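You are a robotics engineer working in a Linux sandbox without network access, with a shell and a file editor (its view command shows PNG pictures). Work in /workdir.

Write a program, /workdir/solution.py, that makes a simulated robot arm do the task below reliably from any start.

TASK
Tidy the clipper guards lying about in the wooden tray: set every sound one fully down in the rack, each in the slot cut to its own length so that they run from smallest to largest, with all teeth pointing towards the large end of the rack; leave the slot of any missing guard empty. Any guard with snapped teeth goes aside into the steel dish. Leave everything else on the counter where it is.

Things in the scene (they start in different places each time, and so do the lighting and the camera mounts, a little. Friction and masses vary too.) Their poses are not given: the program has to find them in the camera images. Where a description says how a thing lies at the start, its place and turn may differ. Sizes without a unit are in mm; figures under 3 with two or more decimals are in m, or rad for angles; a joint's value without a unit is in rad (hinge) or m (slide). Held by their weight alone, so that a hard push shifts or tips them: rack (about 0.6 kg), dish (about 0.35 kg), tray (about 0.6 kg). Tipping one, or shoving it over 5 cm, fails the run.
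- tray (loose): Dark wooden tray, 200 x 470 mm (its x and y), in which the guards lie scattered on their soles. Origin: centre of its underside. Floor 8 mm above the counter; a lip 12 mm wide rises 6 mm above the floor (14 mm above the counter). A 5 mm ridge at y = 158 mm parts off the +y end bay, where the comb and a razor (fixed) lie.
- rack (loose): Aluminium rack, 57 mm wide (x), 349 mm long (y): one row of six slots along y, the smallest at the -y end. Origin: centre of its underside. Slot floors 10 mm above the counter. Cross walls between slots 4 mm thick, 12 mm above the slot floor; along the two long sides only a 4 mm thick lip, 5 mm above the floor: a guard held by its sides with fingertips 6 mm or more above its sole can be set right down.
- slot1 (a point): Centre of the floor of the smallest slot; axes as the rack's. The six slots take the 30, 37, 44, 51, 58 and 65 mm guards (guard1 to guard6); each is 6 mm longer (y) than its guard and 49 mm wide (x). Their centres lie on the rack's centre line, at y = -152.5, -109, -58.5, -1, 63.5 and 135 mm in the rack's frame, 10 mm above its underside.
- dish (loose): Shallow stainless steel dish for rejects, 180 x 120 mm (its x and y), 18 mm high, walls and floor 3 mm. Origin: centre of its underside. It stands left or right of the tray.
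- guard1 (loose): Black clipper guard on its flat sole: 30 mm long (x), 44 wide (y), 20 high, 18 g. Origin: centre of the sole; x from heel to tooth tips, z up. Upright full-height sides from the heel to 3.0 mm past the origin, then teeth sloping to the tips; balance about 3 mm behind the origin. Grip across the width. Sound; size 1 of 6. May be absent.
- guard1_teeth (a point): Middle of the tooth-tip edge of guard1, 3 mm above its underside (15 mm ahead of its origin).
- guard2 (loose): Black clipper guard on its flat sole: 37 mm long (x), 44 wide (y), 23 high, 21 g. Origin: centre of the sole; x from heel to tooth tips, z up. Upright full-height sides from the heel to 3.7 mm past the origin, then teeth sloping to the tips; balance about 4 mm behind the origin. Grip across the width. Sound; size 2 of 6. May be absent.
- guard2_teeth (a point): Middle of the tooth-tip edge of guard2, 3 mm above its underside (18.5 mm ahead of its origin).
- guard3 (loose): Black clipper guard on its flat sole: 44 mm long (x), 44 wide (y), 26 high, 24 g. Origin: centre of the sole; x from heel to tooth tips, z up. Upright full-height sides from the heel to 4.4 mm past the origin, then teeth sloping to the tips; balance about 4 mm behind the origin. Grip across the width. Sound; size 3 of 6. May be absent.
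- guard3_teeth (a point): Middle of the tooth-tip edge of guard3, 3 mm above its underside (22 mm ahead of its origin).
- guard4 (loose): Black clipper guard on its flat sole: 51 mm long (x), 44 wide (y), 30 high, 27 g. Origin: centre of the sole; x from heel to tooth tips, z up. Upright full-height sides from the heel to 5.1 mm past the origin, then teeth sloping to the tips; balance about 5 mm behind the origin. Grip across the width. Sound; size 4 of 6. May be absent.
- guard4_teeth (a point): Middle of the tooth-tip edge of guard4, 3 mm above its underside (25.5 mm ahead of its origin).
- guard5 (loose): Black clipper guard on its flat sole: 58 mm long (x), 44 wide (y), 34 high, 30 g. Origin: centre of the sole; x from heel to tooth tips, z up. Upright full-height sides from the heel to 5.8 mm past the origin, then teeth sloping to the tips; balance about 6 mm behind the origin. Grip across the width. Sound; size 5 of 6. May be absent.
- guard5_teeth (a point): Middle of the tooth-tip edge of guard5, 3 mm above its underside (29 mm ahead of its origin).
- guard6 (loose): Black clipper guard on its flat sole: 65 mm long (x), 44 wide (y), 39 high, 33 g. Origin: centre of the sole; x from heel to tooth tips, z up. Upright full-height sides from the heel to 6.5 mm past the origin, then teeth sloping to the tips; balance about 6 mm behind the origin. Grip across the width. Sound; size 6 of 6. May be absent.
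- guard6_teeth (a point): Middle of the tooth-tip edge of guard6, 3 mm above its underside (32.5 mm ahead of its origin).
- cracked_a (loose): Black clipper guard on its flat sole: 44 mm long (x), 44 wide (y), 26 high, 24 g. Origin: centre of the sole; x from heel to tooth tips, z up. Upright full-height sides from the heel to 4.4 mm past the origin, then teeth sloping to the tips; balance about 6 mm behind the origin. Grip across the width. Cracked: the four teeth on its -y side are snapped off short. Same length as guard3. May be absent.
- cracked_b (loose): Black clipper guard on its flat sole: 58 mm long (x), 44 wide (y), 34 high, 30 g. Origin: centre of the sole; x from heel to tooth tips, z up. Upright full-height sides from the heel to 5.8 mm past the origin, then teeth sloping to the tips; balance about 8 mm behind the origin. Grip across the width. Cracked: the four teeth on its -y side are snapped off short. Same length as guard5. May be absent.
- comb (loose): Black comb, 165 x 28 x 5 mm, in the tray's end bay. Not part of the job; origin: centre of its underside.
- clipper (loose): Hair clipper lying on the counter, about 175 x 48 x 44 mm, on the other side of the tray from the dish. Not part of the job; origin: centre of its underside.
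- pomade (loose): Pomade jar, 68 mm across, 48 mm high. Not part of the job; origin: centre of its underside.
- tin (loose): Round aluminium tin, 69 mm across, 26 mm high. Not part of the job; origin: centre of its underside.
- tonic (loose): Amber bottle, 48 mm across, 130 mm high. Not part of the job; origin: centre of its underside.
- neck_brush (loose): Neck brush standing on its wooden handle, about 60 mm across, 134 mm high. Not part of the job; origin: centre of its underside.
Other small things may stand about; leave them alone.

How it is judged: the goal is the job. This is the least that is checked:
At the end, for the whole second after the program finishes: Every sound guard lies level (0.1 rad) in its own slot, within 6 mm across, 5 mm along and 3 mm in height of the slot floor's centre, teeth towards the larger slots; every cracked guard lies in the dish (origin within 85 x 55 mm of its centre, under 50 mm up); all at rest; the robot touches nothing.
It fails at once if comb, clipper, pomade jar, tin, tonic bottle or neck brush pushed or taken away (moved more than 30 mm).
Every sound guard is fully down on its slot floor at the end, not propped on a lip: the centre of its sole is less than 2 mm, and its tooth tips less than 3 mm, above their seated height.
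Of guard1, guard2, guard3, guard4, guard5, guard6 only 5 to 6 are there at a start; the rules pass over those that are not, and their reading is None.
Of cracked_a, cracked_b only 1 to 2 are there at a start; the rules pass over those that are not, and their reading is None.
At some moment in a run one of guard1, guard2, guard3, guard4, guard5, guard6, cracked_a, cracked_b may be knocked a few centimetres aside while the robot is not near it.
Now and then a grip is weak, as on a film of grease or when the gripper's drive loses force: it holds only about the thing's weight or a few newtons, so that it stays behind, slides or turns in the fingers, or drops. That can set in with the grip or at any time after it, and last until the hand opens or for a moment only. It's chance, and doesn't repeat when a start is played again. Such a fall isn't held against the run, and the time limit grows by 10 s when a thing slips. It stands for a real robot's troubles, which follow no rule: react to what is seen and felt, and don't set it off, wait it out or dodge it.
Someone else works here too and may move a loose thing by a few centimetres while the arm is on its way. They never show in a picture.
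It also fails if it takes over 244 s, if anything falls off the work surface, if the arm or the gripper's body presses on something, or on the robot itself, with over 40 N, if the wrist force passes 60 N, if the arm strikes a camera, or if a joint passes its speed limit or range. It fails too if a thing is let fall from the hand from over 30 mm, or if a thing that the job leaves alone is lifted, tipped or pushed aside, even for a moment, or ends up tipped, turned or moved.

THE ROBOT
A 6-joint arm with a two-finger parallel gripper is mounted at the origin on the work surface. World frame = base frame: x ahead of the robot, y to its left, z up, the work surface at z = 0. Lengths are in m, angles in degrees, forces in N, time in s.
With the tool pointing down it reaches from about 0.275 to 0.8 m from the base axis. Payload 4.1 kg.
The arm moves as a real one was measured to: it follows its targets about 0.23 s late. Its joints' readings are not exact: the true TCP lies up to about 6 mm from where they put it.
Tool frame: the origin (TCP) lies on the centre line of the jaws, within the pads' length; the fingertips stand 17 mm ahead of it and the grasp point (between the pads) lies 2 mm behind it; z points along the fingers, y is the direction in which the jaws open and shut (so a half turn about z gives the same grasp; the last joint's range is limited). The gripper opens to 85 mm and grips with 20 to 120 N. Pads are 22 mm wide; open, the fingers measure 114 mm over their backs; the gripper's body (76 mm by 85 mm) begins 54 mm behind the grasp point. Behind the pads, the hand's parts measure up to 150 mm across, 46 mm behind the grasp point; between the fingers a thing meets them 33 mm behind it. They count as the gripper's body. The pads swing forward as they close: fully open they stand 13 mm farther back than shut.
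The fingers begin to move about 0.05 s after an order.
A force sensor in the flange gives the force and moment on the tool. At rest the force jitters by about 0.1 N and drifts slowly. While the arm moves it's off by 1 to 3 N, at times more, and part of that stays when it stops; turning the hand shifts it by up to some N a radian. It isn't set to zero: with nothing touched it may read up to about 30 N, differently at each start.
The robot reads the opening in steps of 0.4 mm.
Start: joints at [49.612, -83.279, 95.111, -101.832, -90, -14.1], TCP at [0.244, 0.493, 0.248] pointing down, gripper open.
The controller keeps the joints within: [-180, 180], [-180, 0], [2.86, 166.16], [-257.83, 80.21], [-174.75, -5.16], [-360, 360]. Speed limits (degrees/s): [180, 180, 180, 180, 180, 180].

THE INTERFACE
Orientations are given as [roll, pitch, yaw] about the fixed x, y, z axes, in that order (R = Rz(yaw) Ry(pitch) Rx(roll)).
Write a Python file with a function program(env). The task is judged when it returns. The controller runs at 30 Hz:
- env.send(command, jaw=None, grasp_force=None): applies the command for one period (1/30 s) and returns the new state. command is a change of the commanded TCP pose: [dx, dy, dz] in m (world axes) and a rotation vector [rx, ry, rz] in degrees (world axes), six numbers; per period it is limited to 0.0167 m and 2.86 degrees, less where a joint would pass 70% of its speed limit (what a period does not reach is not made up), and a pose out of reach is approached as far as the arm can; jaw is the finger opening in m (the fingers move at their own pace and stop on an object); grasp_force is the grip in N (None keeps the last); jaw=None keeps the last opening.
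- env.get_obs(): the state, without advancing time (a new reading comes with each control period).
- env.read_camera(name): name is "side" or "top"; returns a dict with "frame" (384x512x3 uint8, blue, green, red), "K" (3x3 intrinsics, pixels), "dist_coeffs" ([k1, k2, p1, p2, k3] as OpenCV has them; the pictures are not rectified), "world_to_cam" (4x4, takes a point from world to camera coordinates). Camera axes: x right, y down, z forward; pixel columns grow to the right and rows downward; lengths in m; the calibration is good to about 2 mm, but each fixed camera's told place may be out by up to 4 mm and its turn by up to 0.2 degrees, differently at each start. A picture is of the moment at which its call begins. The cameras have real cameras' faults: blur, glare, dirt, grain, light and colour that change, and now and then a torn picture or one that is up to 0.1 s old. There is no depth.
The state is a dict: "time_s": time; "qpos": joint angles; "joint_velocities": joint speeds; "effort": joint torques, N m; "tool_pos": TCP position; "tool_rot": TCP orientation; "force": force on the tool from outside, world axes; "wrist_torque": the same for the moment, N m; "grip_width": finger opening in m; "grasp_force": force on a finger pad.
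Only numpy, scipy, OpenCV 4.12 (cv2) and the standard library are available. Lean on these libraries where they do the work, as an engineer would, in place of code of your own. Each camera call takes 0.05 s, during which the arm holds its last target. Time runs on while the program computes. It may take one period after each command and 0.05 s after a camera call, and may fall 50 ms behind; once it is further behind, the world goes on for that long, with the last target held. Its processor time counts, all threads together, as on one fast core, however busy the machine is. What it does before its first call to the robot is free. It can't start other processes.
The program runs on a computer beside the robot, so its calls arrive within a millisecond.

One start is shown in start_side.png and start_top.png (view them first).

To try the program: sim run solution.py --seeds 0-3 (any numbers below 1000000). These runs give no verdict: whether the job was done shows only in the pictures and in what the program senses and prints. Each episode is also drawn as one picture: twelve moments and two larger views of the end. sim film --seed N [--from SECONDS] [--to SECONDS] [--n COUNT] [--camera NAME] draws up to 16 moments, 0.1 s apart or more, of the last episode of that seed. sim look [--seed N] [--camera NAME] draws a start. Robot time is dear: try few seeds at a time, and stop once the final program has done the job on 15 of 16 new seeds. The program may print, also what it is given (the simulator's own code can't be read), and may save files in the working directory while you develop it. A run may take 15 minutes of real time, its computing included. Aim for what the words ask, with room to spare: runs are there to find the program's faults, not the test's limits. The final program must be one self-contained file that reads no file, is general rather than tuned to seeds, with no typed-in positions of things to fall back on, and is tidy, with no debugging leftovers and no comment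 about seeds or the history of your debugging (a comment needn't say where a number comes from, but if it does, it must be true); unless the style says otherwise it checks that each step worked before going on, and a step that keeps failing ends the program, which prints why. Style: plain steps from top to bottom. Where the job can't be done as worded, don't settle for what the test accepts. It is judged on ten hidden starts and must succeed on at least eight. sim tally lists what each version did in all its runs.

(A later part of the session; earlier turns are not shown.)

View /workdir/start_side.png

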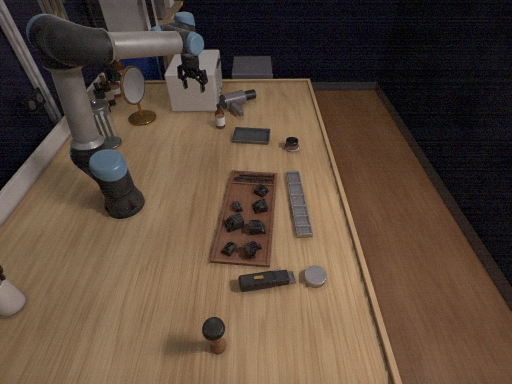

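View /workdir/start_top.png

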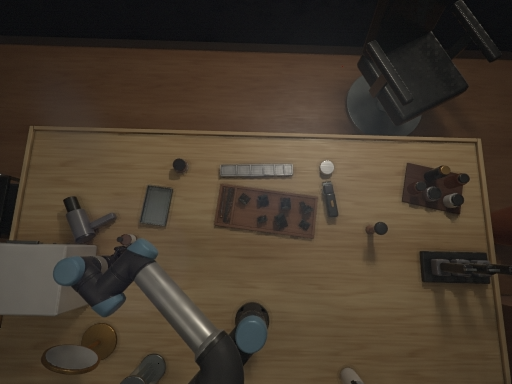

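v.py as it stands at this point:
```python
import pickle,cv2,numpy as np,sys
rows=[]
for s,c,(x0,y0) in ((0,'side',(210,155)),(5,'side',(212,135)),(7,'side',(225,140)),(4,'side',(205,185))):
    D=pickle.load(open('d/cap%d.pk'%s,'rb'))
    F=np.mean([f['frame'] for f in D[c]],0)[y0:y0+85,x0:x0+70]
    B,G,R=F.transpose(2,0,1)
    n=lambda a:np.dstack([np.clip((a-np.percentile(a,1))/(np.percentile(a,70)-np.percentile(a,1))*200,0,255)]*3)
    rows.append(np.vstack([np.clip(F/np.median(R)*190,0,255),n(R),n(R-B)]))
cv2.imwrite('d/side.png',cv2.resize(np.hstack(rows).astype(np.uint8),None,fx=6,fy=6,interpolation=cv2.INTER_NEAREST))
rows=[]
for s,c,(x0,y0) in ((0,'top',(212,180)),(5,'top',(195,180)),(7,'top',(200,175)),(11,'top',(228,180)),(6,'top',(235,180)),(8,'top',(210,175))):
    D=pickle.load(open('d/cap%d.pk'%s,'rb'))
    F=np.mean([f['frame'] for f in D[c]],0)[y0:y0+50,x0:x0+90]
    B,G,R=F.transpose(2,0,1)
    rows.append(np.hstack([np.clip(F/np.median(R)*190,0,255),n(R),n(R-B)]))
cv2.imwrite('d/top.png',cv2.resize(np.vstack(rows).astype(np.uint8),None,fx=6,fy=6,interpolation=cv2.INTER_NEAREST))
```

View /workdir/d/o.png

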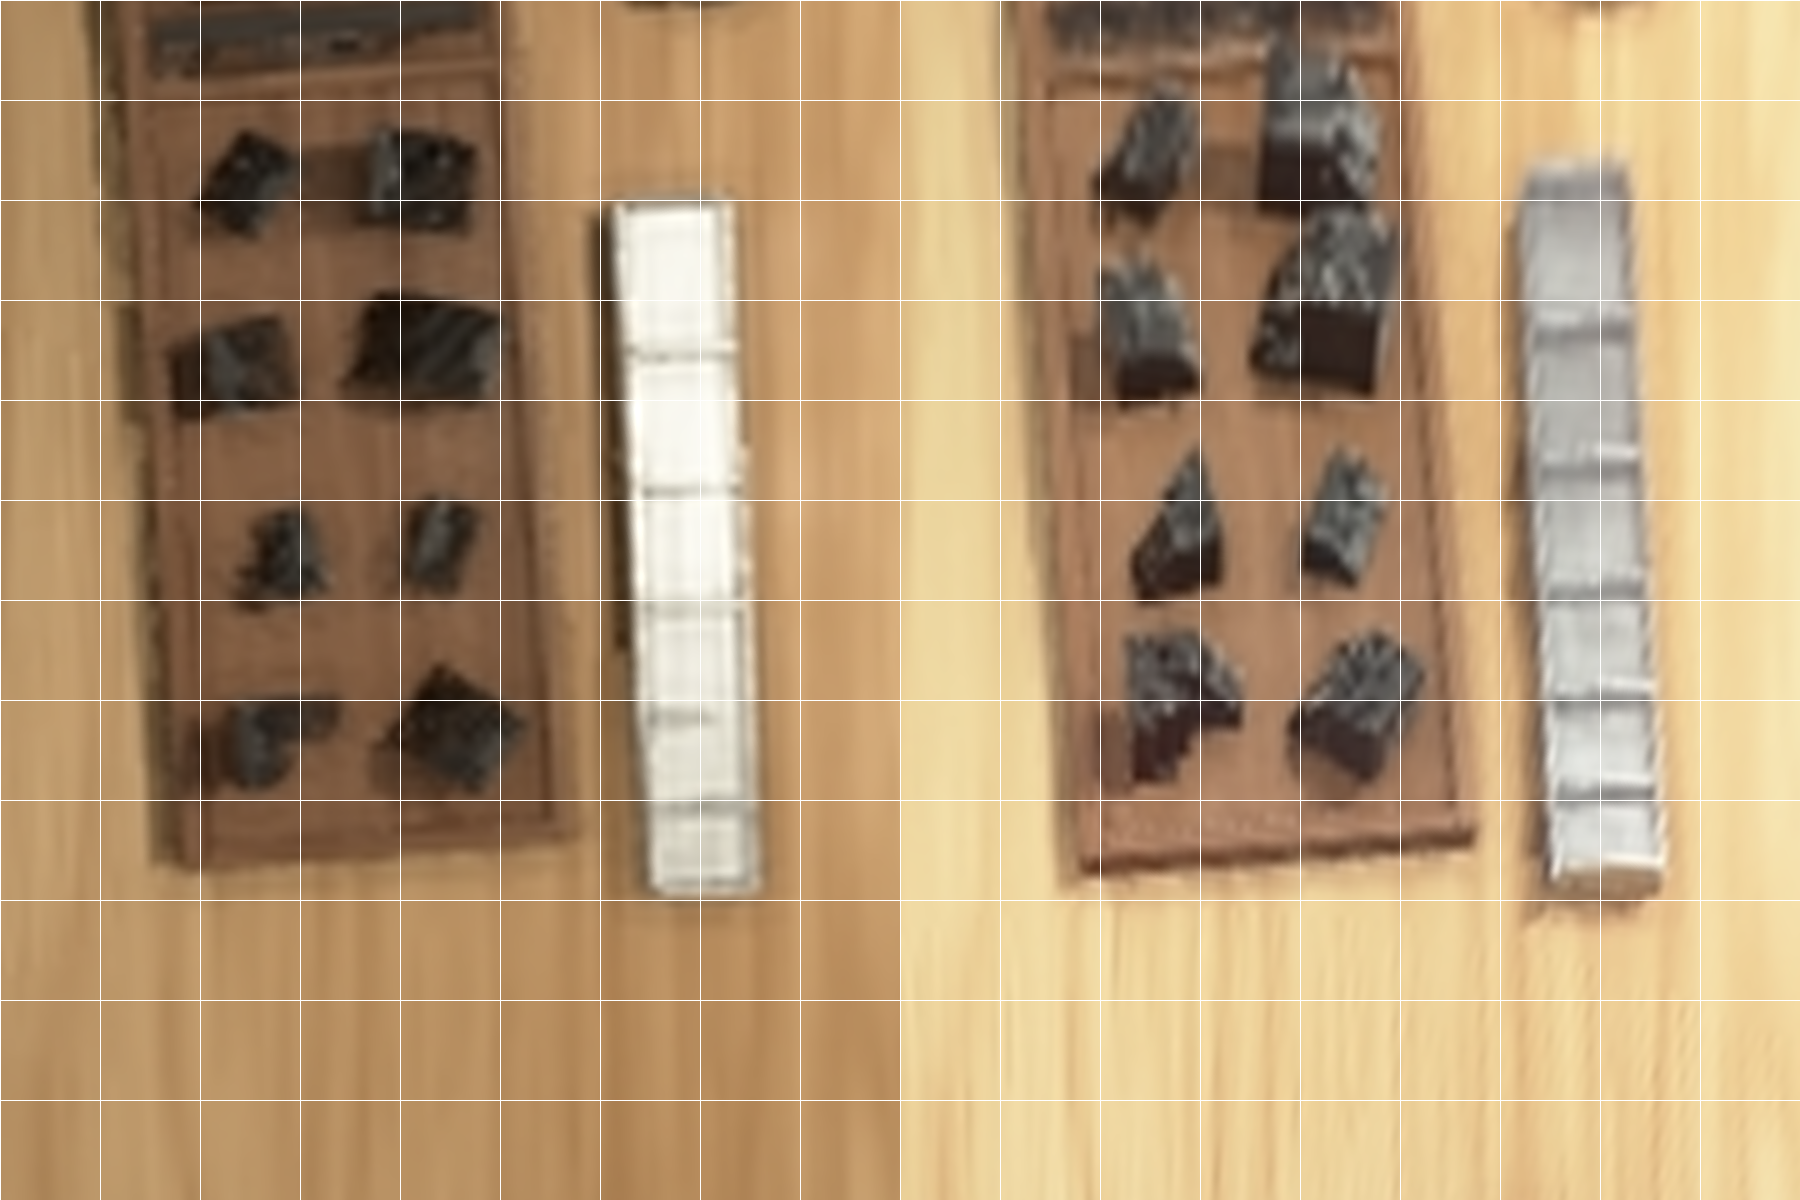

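```bash
cd /workdir; cat > ex1.py <<'E'
import numpy as np, pickle
from scipy.spatial.transform import Rotation as Rot
def program(env):
    o=env.get_obs(); S={'p':o['tool_pos'].copy(),'R':Rot.from_euler('xyz',o['tool_rot'],degrees=True)}
    log=[];pics=[]
    def step(d=np.zeros(6),tag='',**k):
        o=env.send(d,**k); log.append((tag,S['p'].copy(),o)); return o
    def move(p,R,v=0.3,w=60,tag='',wait=12):
        p=np.array(p);dp=p-S['p'];dr=(R*S['R'].inv()).as_rotvec(degrees=True)
        n=int(max(np.linalg.norm(dp)/v,np.linalg.norm(dr)/w,.2)*45)
        s=np.diff((1-np.cos(np.linspace(0,np.pi,n+1)))/2)
        for a in s:
            S['p']=S['p']+a*dp; step(np.r_[dp,dr]*a,tag)
        S['R']=R
        for i in range(wait): o=step(tag=tag+'w')
        print(tag,(env.get_obs()['tool_pos']-p).round(4),env.get_obs()['qpos'].round(0))
    down=lambda y:Rot.from_euler('xyz',[180,0,y],degrees=True)
    def snap(t): pics.append((t,env.get_obs(),[env.read_camera('side') for i in range(3)],[env.read_camera('top') for i in range(1)]))
    step(jaw=0.044)
    move([.525,-.022,.12],down(90),tag='a'); snap('hover')
    move([.525,-.022,.038],down(90),tag='b')
    f0=env.get_obs()['force'][2]
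    for i in range(150):
        S['p']=S['p']+[0,0,-.0002]; o=step([0,0,-.0002,0,0,0],'touch')
        if o['force'][2]-f0>3: break
    for i in range(15): step(tag='hold')
    z=o['tool_pos'][2]; print('z',z)
    move([.525,-.022,.1],down(90),tag='c')
    step(jaw=.075)
    move([.478,-.069,.1],down(4),tag='d')
    move([.478,-.069,z+.016],down(4),tag='e')
    for i in range(30): o=step(tag='close',jaw=0,grasp_force=40)
    print(o['grip_width']); snap('grip')
    move([.478,-.069,.1],down(4),tag='f'); snap('lift')
    move([.45,-.4,.5],down(-50),tag='g')
    H=Rot.from_euler('z',-50,degrees=True)*Rot.from_euler('y',-80,degrees=True)*down(0)
    move([.49,-.67,.67],H,tag='h'); snap('0')
    for k in range(1,8):
        move([.49,-.67,.67],H*Rot.from_euler('z',45*k,degrees=True),tag='i'); snap(str(k))
    pickle.dump((log,pics),open('/workdir/d/ex1.pk','wb'))
E
sim run ex1.py --seeds 7; cat > v.py <<'E'
import pickle,cv2,numpy as np
np.set_printoptions(suppress=True,linewidth=200)
log,pics=pickle.load(open('d/ex1.pk','rb'))
O=[]
for t,o,S,T in pics[3:]:
    f=S[0];W=f['world_to_cam'];F=np.mean([f['frame'] for f in S],0)
    u,v=cv2.projectPoints(o['tool_pos'][None],cv2.Rodrigues(W[:3,:3])[0],W[:3,3],f['K'],f['dist_coeffs'])[0].ravel().astype(int)
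    O.append(cv2.resize((255*(F[v-60:v+60,u-55:u+65]/255)**.7).astype(np.uint8),None,fx=4,fy=4,interpolation=cv2.INTER_CUBIC))
cv2.imwrite('d/o.png',np.vstack([np.hstack(O[:4]),np.hstack(O[4:])]))
cv2.imwrite('d/side.png',np.vstack([np.hstack([p[2][0]['frame'] for p in pics[:3]]),np.hstack([p[3][0]['frame'] for p in pics[:3]])]))
for tag,p,o in log:
    if tag in('bw','touch','hold','close','f','fw'): print(tag,round(o['time_s'],2),(p[2]*1e3).round(2),(o['tool_pos']*1e3).round(2),o['force'].round(2),o['wrist_torque'].round(3),round(o['grip_width']*1e3,1),round(o['grasp_force'],1))
E
python3 v.py; ls pics
```

View /workdir/d/o.png

View /workdir/d/side.png

```text
seed 7: ran (31.87 s)
  peaks (forces smoothed over 0.04 s; joint_speed as a share of its limit): {'wrist_N': 22.08, 'joint_speed': 0.45}; upsets: ['guard4 knocked at 27.1 s']
  printed:
    a [-0.0002  0.0004  0.0001] [ -17.  -80.  112. -122.  -90. -107.]
    b [ 0.    -0.     0.002] [ -17.  -73.  117. -134.  -90. -107.]
    z 0.02705307965215119
    c [ 0.0002 -0.0001 -0.002 ] [ -17.  -78.  113. -125.  -90. -107.]
    d [ 0.0001  0.0001 -0.    ] [ -24.  -84.  120. -126.  -90.  -28.]
    e [ 0.     -0.      0.0019] [ -24.  -78.  123. -135.  -90.  -28.]
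    0.043845
    f [ 0.0001 -0.0001 -0.0019] [ -24.  -84.  120. -126.  -90.  -28.]
    g [ 0.      0.0003 -0.0004] [-54. -70.  40. -60. -90.  -5.]
    h [-0.0001  0.0004 -0.0004] [ -69.  -68.   60. -161.  -71.   -3.]
    i [-0. -0. -0.] [ -69.  -68.   60. -161.  -71.   41.]
    i [-0.  0.  0.] [ -69.  -68.   60. -161.  -71.   86.]
    i [-0. -0. -0.] [ -69.  -68.   60. -161.  -71.  131.]
    i [-0. -0. -0.] [ -69.  -68.   60. -161.  -71.  176.]
    i [-0. -0. -0.] [ -69.  -68.   60. -161.  -71.  221.]
    i [0. 0. 0.] [ -69.  -68.   60. -161.  -71.  266.]
    i [-0. -0. -0.] [ -69.  -68.   60. -161.  -71.  311.]
seed 7 drawn, picture: /workdir/pics/film_13_7.png
1 run
bw 4.07 38.0 [525.92 -22.28  72.95] [ 1.11 -3.52 -0.92] [-0.113 -0.009  0.035] 43.8 0.0
bw 4.1 38.0 [525.79 -22.26  66.06] [ 0.16 -4.83 -0.51] [-0.112 -0.02   0.029] 43.8 0.0
bw 4.13 38.0 [525.63 -22.21  60.11] [-0.67 -5.54 -0.6 ] [-0.107  0.016  0.034] 43.8 0.0
bw 4.17 38.0 [525.47 -22.17  55.21] [-0.41 -5.34 -0.01] [-0.108  0.007  0.038] 43.8 0.0
bw 4.2 38.0 [525.34 -22.15  51.29] [ 0.27 -5.34  0.13] [-0.114  0.002  0.038] 43.8 0.0
bw 4.23 38.0 [525.23 -22.09  48.19] [ 0.43 -4.46  0.19] [-0.123 -0.001  0.04 ] 43.8 0.0
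bw 4.27 38.0 [525.17 -22.07  45.78] [ 0.71 -4.43 -0.1 ] [-0.117 -0.005  0.036] 43.8 0.0
bw 4.3 38.0 [525.12 -22.07  43.93] [ 0.2  -4.39  0.79] [-0.106 -0.008  0.039] 43.8 0.0
bw 4.33 38.0 [525.15 -22.06  42.6 ] [ 0.46 -4.13  0.38] [-0.1   -0.014  0.027] 43.8 0.0
bw 4.37 38.0 [525.09 -22.07  41.47] [ 1.13 -4.23  0.72] [-0.104  0.002  0.027] 43.8 0.0
bw 4.4 38.0 [525.04 -22.02  40.6 ] [ 0.73 -4.56  0.47] [-0.109  0.003  0.029] 43.8 0.0
bw 4.43 38.0 [525.03 -22.03  39.97] [ 1.05 -4.18  0.86] [-0.106 -0.007  0.024] 43.8 0.0
touch 4.47 37.8 [525.01 -22.01  39.47] [ 1.17 -4.09  0.49] [-0.105 -0.004  0.017] 43.8 0.0
touch 4.5 37.6 [525.02 -22.05  39.12] [ 0.74 -4.08  0.64] [-0.098 -0.011  0.038] 43.8 0.0
touch 4.53 37.4 [525.   -22.02  38.82] [ 0.52 -4.07  0.97] [-0.102 -0.009  0.035] 43.8 0.0
touch 4.57 37.2 [525.01 -22.02  38.59] [ 0.69 -4.1   1.33] [-0.103 -0.002  0.034] 43.8 0.0
touch 4.6 37.0 [525.   -22.02  38.35] [ 0.53 -4.09  0.95] [-0.104 -0.003  0.044] 43.8 0.0
touch 4.63 36.8 [525.01 -22.02  38.14] [ 0.42 -3.86  1.05] [-0.099 -0.002  0.018] 43.8 0.0
touch 4.67 36.6 [524.99 -21.99  37.93] [ 0.51 -4.11  0.89] [-0.094 -0.005  0.022] 43.8 0.0
touch 4.7 36.4 [525.   -22.02  37.73] [ 0.67 -4.06  1.17] [-0.1   -0.011  0.032] 43.8 0.0
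touch 4.73 36.2 [525.   -22.01  37.54] [ 0.62 -3.85  1.34] [-0.099  0.001  0.043] 43.8 0.0
touch 4.77 36.0 [524.99 -22.01  37.33] [ 0.37 -3.85  1.16] [-0.094 -0.008  0.032] 43.8 0.0
touch 4.8 35.8 [524.99 -22.    37.14] [ 0.26 -4.15  1.54] [-0.104  0.01   0.033] 43.8 0.0
touch 4.83 35.6 [524.99 -22.    36.92] [ 0.42 -4.07  1.48] [-0.085 -0.003  0.031] 43.8 0.0
touch 4.87 35.4 [524.99 -22.01  36.74] [ 0.46 -3.95  1.27] [-0.092  0.003  0.022] 43.8 0.0
touch 4.9 35.2 [524.99 -21.99  36.54] [ 0.48 -4.36  1.34] [-0.099  0.005  0.037] 43.8 0.0
touch 4.93 35.0 [524.98 -21.99  36.35] [ 0.42 -4.72  1.16] [-0.122 -0.004  0.026] 43.8 0.0
touch 4.97 34.8 [524.99 -22.    36.15] [ 0.56 -4.44  1.3 ] [-0.104 -0.014  0.037] 43.8 0.0
touch 5.0 34.6 [525.   -21.99  35.96] [ 0.57 -4.29  1.53] [-0.106  0.004  0.027] 43.8 0.0
touch 5.03 34.4 [524.98 -21.99  35.74] [ 0.56 -4.37  1.3 ] [-0.105  0.001  0.028] 43.8 0.0
touch 5.07 34.2 [524.98 -22.01  35.54] [ 0.33 -4.52  1.12] [-0.103 -0.002  0.042] 43.8 0.0
touch 5.1 34.0 [524.97 -22.01  35.34] [ 0.42 -3.95  1.4 ] [-0.111  0.001  0.025] 43.8 0.0
touch 5.13 33.8 [525.   -22.    35.16] [ 0.39 -4.42  1.36] [-0.1    0.005  0.036] 43.8 0.0
touch 5.17 33.6 [524.97 -22.02  34.94] [ 0.46 -4.41  1.11] [-0.105  0.007  0.04 ] 43.8 0.0
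touch 5.2 33.4 [524.98 -22.01  34.75] [ 0.31 -4.32  1.35] [-0.11  -0.004  0.037] 43.8 0.0
touch 5.23 33.2 [525.01 -22.01  34.57] [ 0.31 -4.33  1.14] [-0.115  0.006  0.034] 43.8 0.0
touch 5.27 33.0 [524.99 -22.01  34.36] [ 0.47 -4.42  1.44] [-0.103  0.001  0.043] 43.8 0.0
touch 5.3 32.8 [524.99 -21.99  34.16] [ 0.19 -4.58  0.98] [-0.11   0.015  0.042] 43.8 0.0
touch 5.33 32.6 [524.98 -21.98  33.95] [ 0.03 -4.53  1.1 ] [-0.114  0.011  0.036] 43.8 0.0
touch 5.37 32.4 [524.98 -22.01  33.75] [ 0.24 -4.56  0.97] [-0.109  0.005  0.027] 43.8 0.0
touch 5.4 32.2 [524.97 -22.    33.53] [ 0.49 -4.39  0.96] [-0.113  0.001  0.028] 43.8 0.0
touch 5.43 32.0 [524.99 -21.99  33.35] [ 0.56 -4.2   0.89] [-0.096 -0.023  0.026] 43.8 0.0
touch 5.47 31.8 [524.98 -22.01  33.15] [ 0.68 -4.1   0.88] [-0.094 -0.009  0.021] 43.8 0.0
touch 5.5 31.6 [524.99 -22.01  32.96] [ 0.27 -4.17  0.85] [-0.1   -0.002  0.042] 43.8 0.0
touch 5.53 31.4 [524.99 -22.01  32.74] [ 0.29 -4.05  1.18] [-0.095 -0.01   0.032] 43.8 0.0
touch 5.57 31.2 [524.98 -22.01  32.54] [ 0.3  -3.94  0.64] [-0.091 -0.002  0.026] 43.8 0.0
touch 5.6 31.0 [524.99 -22.01  32.35] [ 0.29 -4.05  0.63] [-0.109  0.011  0.031] 43.8 0.0
touch 5.63 30.8 [524.98 -21.99  32.14] [ 0.31 -4.28  0.6 ] [-0.111 -0.008  0.028] 43.8 0.0
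touch 5.67 30.6 [524.99 -22.    31.96] [ 0.63 -4.54  0.68] [-0.106 -0.007  0.035] 43.8 0.0
touch 5.7 30.4 [524.98 -22.01  31.74] [ 0.78 -4.46  0.64] [-0.118 -0.009  0.037] 43.8 0.0
touch 5.73 30.2 [524.98 -22.01  31.55] [ 0.49 -4.36  1.29] [-0.107  0.001  0.033] 43.8 0.0
touch 5.77 30.0 [524.98 -22.    31.34] [ 0.45 -4.4   1.28] [-0.096 -0.012  0.028] 43.8 0.0
touch 5.8 29.8 [524.96 -22.01  31.13] [ 0.48 -4.21  0.98] [-0.096 -0.004  0.022] 43.8 0.0
touch 5.83 29.6 [524.99 -22.01  30.96] [ 0.35 -4.27  0.99] [-0.106 -0.01   0.034] 43.8 0.0
touch 5.87 29.4 [524.97 -21.99  30.75] [ 0.76 -4.12  1.03] [-0.11  -0.011  0.031] 43.8 0.0
touch 5.9 29.2 [524.99 -22.    30.55] [ 0.59 -4.17  1.05] [-0.108 -0.012  0.039] 43.8 0.0
touch 5.93 29.0 [524.99 -22.01  30.36] [ 0.26 -4.38  0.84] [-0.104 -0.003  0.025] 43.8 0.0
touch 5.97 28.8 [524.97 -22.01  30.15] [ 0.47 -4.3   1.06] [-0.108  0.     0.037] 43.8 0.0
touch 6.0 28.6 [525.   -22.02  29.97] [ 0.64 -4.35  0.9 ] [-0.105  0.003  0.037] 43.8 0.0
touch 6.03 28.4 [524.99 -22.01  29.75] [ 0.49 -4.52  1.27] [-0.108  0.001  0.03 ] 43.8 0.0
touch 6.07 28.2 [524.98 -22.01  29.55] [ 0.41 -4.21  1.05] [-0.099  0.     0.034] 43.8 0.0
touch 6.1 28.0 [524.98 -22.01  29.35] [ 0.21 -4.55  1.28] [-0.114 -0.004  0.039] 43.8 0.0
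touch 6.13 27.8 [525.   -22.    29.16] [ 0.47 -4.26  1.06] [-0.106 -0.004  0.033] 43.8 0.0
touch 6.17 27.6 [524.97 -22.01  28.94] [ 0.58 -4.15  0.96] [-0.11  -0.004  0.032] 43.8 0.0
touch 6.2 27.4 [525.   -22.02  28.77] [ 0.53 -4.03  0.98] [-0.099 -0.003  0.029] 43.8 0.0
touch 6.23 27.2 [524.98 -22.01  28.56] [ 0.21 -4.05  1.1 ] [-0.106 -0.002  0.031] 43.8 0.0
touch 6.27 27.0 [524.97 -22.01  28.34] [ 0.48 -4.25  1.33] [-0.104  0.005  0.034] 43.8 0.0
touch 6.3 26.8 [524.99 -22.02  28.15] [ 0.1  -4.29  1.32] [-0.099 -0.002  0.026] 43.8 0.0
touch 6.33 26.6 [524.99 -22.01  27.96] [ 0.3  -4.17  1.25] [-0.092 -0.006  0.033] 43.8 0.0
touch 6.37 26.4 [524.99 -21.99  27.76] [ 0.42 -4.02  1.18] [-0.1   -0.     0.026] 43.8 0.0
touch 6.4 26.2 [524.99 -22.02  27.55] [ 0.39 -4.19  1.21] [-0.094  0.007  0.033] 43.8 0.0
touch 6.43 26.0 [524.98 -22.01  27.36] [ 0.47 -4.21  1.39] [-0.102  0.013  0.036] 43.8 0.0
touch 6.47 25.8 [524.99 -22.    27.16] [ 0.06 -4.23  3.73] [-0.059  0.028  0.037] 43.8 1.3
touch 6.5 25.6 [525.05 -22.01  27.05] [-2.55 -3.65  8.66] [0.11  0.663 0.048] 43.8 3.6
hold 6.53 25.6 [525.1  -22.03  26.99] [-4.73 -3.17 12.17] [0.212 1.112 0.064] 43.8 5.4
hold 6.57 25.6 [525.18 -22.03  26.95] [-4.48 -2.98 14.  ] [0.274 1.042 0.068] 43.8 6.3
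hold 6.6 25.6 [525.29 -22.05  26.91] [-4.95 -3.01 16.13] [0.31  1.174 0.082] 43.8 7.2
hold 6.63 25.6 [525.35 -22.05  26.86] [-5.19 -2.59 18.  ] [0.35  1.243 0.084] 43.8 8.0
hold 6.67 25.6 [525.43 -22.05  26.84] [-5.49 -2.42 18.89] [0.4   1.296 0.08 ] 43.8 8.6
hold 6.7 25.6 [525.47 -22.07  26.8 ] [-5.81 -2.43 19.72] [0.421 1.336 0.079] 43.8 9.1
hold 6.73 25.6 [525.53 -22.07  26.8 ] [-5.98 -2.38 20.21] [0.434 1.362 0.088] 43.8 9.4
hold 6.77 25.6 [525.55 -22.08  26.78] [-6.16 -2.19 20.75] [0.46  1.389 0.093] 43.8 9.7
hold 6.8 25.6 [525.59 -22.07  26.78] [-6.31 -2.24 21.05] [0.466 1.415 0.09 ] 43.8 9.9
hold 6.83 25.6 [525.59 -22.09  26.76] [-6.27 -2.12 21.13] [0.477 1.424 0.072] 43.8 10.0
hold 6.87 25.6 [525.61 -22.08  26.75] [-6.56 -1.98 21.69] [0.478 1.431 0.089] 43.8 10.1
hold 6.9 25.6 [525.63 -22.08  26.75] [-6.46 -2.18 21.73] [0.493 1.444 0.089] 43.8 10.2
hold 6.93 25.6 [525.63 -22.07  26.74] [-6.4  -2.23 21.87] [0.483 1.448 0.104] 43.8 10.3
hold 6.97 25.6 [525.65 -22.1   26.76] [-6.46 -2.08 22.1 ] [0.49  1.454 0.09 ] 43.8 10.3
hold 7.0 25.6 [525.65 -22.09  26.75] [-6.57 -2.23 22.03] [0.496 1.461 0.094] 43.8 10.4
close 11.07 43.05 [478.   -69.02  44.47] [ 1.68 -9.05  0.55] [-0.228 -0.033 -0.104] 75.1 0.0
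close 11.1 43.05 [477.99 -69.01  44.11] [ 1.65 -9.24  0.39] [-0.233 -0.047 -0.11 ] 73.5 0.0
close 11.13 43.05 [477.99 -69.    43.86] [ 1.64 -9.43  0.46] [-0.238 -0.054 -0.106] 69.1 0.0
close 11.17 43.05 [477.98 -69.02  43.66] [ 1.47 -9.54  0.89] [-0.234 -0.055 -0.098] 64.4 0.0
close 11.2 43.05 [477.99 -69.    43.51] [ 1.49 -9.48  0.99] [-0.226 -0.05  -0.103] 59.6 0.0
close 11.23 43.05 [478.   -69.01  43.41] [ 1.57 -9.41  0.79] [-0.233 -0.041 -0.102] 54.9 0.0
close 11.27 43.05 [477.99 -69.01  43.3 ] [  1.22 -11.     1.15] [-0.467  0.021 -0.106] 49.8 0.1
close 11.3 43.05 [477.98 -69.04  43.25] [ 1.47 -9.92  1.08] [-0.342 -0.036 -0.106] 44.6 0.2
close 11.33 43.05 [478.25 -69.1   43.51] [ 1.34 -9.02  9.71] [ 0.004  0.125 -0.104] 43.1 42.7
close 11.37 43.05 [478.26 -69.12  43.49] [ 1.07 -9.38  7.19] [-0.078  0.17  -0.097] 43.1 42.2
close 11.4 43.05 [478.28 -69.13  43.5 ] [ 0.78 -9.2   7.79] [-0.077  0.261 -0.105] 43.1 42.2
close 11.43 43.05 [478.27 -69.12  43.5 ] [ 0.58 -9.34  7.9 ] [-0.047  0.314 -0.116] 43.1 42.3
close 11.47 43.05 [478.25 -69.1   43.48] [ 0.56 -9.27  8.28] [-0.045  0.35  -0.1  ] 43.1 42.3
close 11.5 43.05 [478.27 -69.11  43.49] [ 0.46 -9.22  8.55] [-0.036  0.378 -0.106] 43.1 42.3
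close 11.53 43.05 [478.25 -69.13  43.43] [ 1.83 -9.78  4.9 ] [-0.289 -0.047 -0.118] 43.1 41.9
close 11.57 43.05 [478.24 -69.12  43.4 ] [  1.77 -10.08   4.98] [-0.315 -0.033 -0.114] 43.1 42.0
close 11.6 43.05 [478.16 -69.09  43.3 ] [  2.25 -10.55   1.97] [-0.362 -0.12  -0.107] 43.8 13.8
close 11.63 43.05 [478.08 -69.07  43.21] [  2.05 -10.26   1.31] [-0.306 -0.088 -0.103] 43.8 3.8
close 11.67 43.05 [478.04 -69.06  43.14] [  2.04 -10.01   0.93] [-0.304 -0.076 -0.11 ] 43.8 2.0
close 11.7 43.05 [478.   -69.03  43.1 ] [ 2.08 -9.99  1.14] [-0.286 -0.071 -0.116] 43.8 2.0
close 11.73 43.05 [478.   -69.03  43.09] [  1.97 -10.19   1.05] [-0.301 -0.074 -0.112] 43.8 1.8
close 11.77 43.05 [478.02 -69.05  43.1 ] [  2.11 -10.33   0.92] [-0.3   -0.069 -0.11 ] 43.8 1.8
close 11.8 43.05 [477.99 -69.02  43.07] [  2.1  -10.22   1.15] [-0.295 -0.067 -0.116] 43.8 1.8
close 11.83 43.05 [477.99 -69.01  43.06] [ 2.21 -9.99  0.96] [-0.304 -0.066 -0.102] 43.8 1.7
close 11.87 43.05 [477.99 -69.02  43.06] [  1.94 -10.06   1.03] [-0.292 -0.065 -0.106] 43.8 1.7
close 11.9 43.05 [477.99 -69.04  43.07] [ 2.02 -9.78  1.02] [-0.308 -0.067 -0.109] 43.8 1.7
close 11.93 43.05 [478.   -69.03  43.07] [ 2.14 -9.98  1.12] [-0.301 -0.062 -0.106] 43.8 1.7
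close 11.97 43.05 [477.99 -69.05  43.07] [  1.99 -10.07   0.9 ] [-0.296 -0.066 -0.099] 43.8 1.7
close 12.0 43.05 [478.01 -69.03  43.08] [ 2.02 -9.93  1.03] [-0.301 -0.068 -0.107] 43.8 1.7
close 12.03 43.05 [477.98 -69.01  43.06] [  1.88 -10.06   0.97] [-0.29  -0.077 -0.108] 43.8 1.7
f 12.27 44.77 [477.99 -69.03  43.06] [  2.06 -10.02   0.85] [-0.291 -0.068 -0.115] 43.8 1.7
f 12.3 49.71 [477.98 -69.02  43.07] [ 2.11 -9.96  0.86] [-0.284 -0.071 -0.111] 43.8 1.7
f 12.33 57.29 [477.94 -68.98  43.21] [ 2.19 -9.79  0.18] [-0.253 -0.059 -0.117] 43.8 1.6
f 12.37 66.58 [477.88 -68.97  43.79] [ 1.52 -9.55 -0.25] [-0.247 -0.045 -0.104] 43.8 1.6
f 12.4 76.47 [477.79 -68.96  45.14] [ 1.21 -9.51 -0.94] [-0.262 -0.032 -0.115] 43.8 1.5
f 12.43 85.76 [477.76 -68.94  47.64] [ 0.74 -9.63 -1.17] [-0.253 -0.023 -0.103] 43.8 1.4
f 12.47 93.34 [477.78 -68.94  51.31] [ 0.83 -9.5  -1.16] [-0.224 -0.029 -0.103] 43.8 1.2
f 12.5 98.28 [477.91 -69.    56.13] [ 0.33 -9.33 -0.67] [-0.214 -0.03  -0.106] 43.8 1.0
f 12.53 100.0 [478.11 -69.09  61.8 ] [ 1.43 -9.9  -0.2 ] [-0.247 -0.031 -0.1  ] 43.5 0.0
fw 12.57 100.0 [478.32 -69.17  67.82] [ 1.53 -9.98 -0.  ] [-0.242 -0.037 -0.09 ] 38.7 0.0
fw 12.6 100.0 [478.53 -69.25  73.74] [  2.24 -10.16  -0.32] [-0.236 -0.047 -0.103] 33.6 0.0
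fw 12.63 100.0 [478.67 -69.31  79.03] [ 2.02 -8.69  0.58] [-0.234 -0.053 -0.105] 28.0 0.0
fw 12.67 100.0 [478.71 -69.31  83.53] [ 1.62 -8.85  0.65] [-0.236 -0.05  -0.106] 22.9 0.0
fw 12.7 100.0 [478.67 -69.3   87.19] [ 0.99 -9.62  1.45] [-0.245 -0.048 -0.115] 17.4 0.0
fw 12.73 100.0 [478.6  -69.25  90.14] [ 1.36 -9.38  0.83] [-0.236 -0.038 -0.099] 12.2 0.0
fw 12.77 100.0 [478.5  -69.22  92.42] [ 1.34 -9.17  0.86] [-0.232 -0.032 -0.106] 6.7 0.0
fw 12.8 100.0 [478.42 -69.18  94.22] [ 1.72 -9.88  0.75] [-0.252 -0.041 -0.112] 1.6 0.0
fw 12.83 100.0 [478.32 -69.15  95.58] [ 1.57 -9.26  0.61] [-0.243 -0.027 -0.106] 0.0 0.0
fw 12.87 100.0 [478.25 -69.11  96.65] [ 1.27 -8.82  0.46] [-0.234 -0.032 -0.102] 0.0 0.0
fw 12.9 100.0 [478.21 -69.1   97.48] [ 1.49 -9.09  0.86] [-0.222 -0.041 -0.102] 0.0 0.0
fw 12.93 100.0 [478.15 -69.08  98.08] [ 1.07 -9.18  0.76] [-0.225 -0.03  -0.115] 0.0 0.0
film_13_7.png
look_1.png
```

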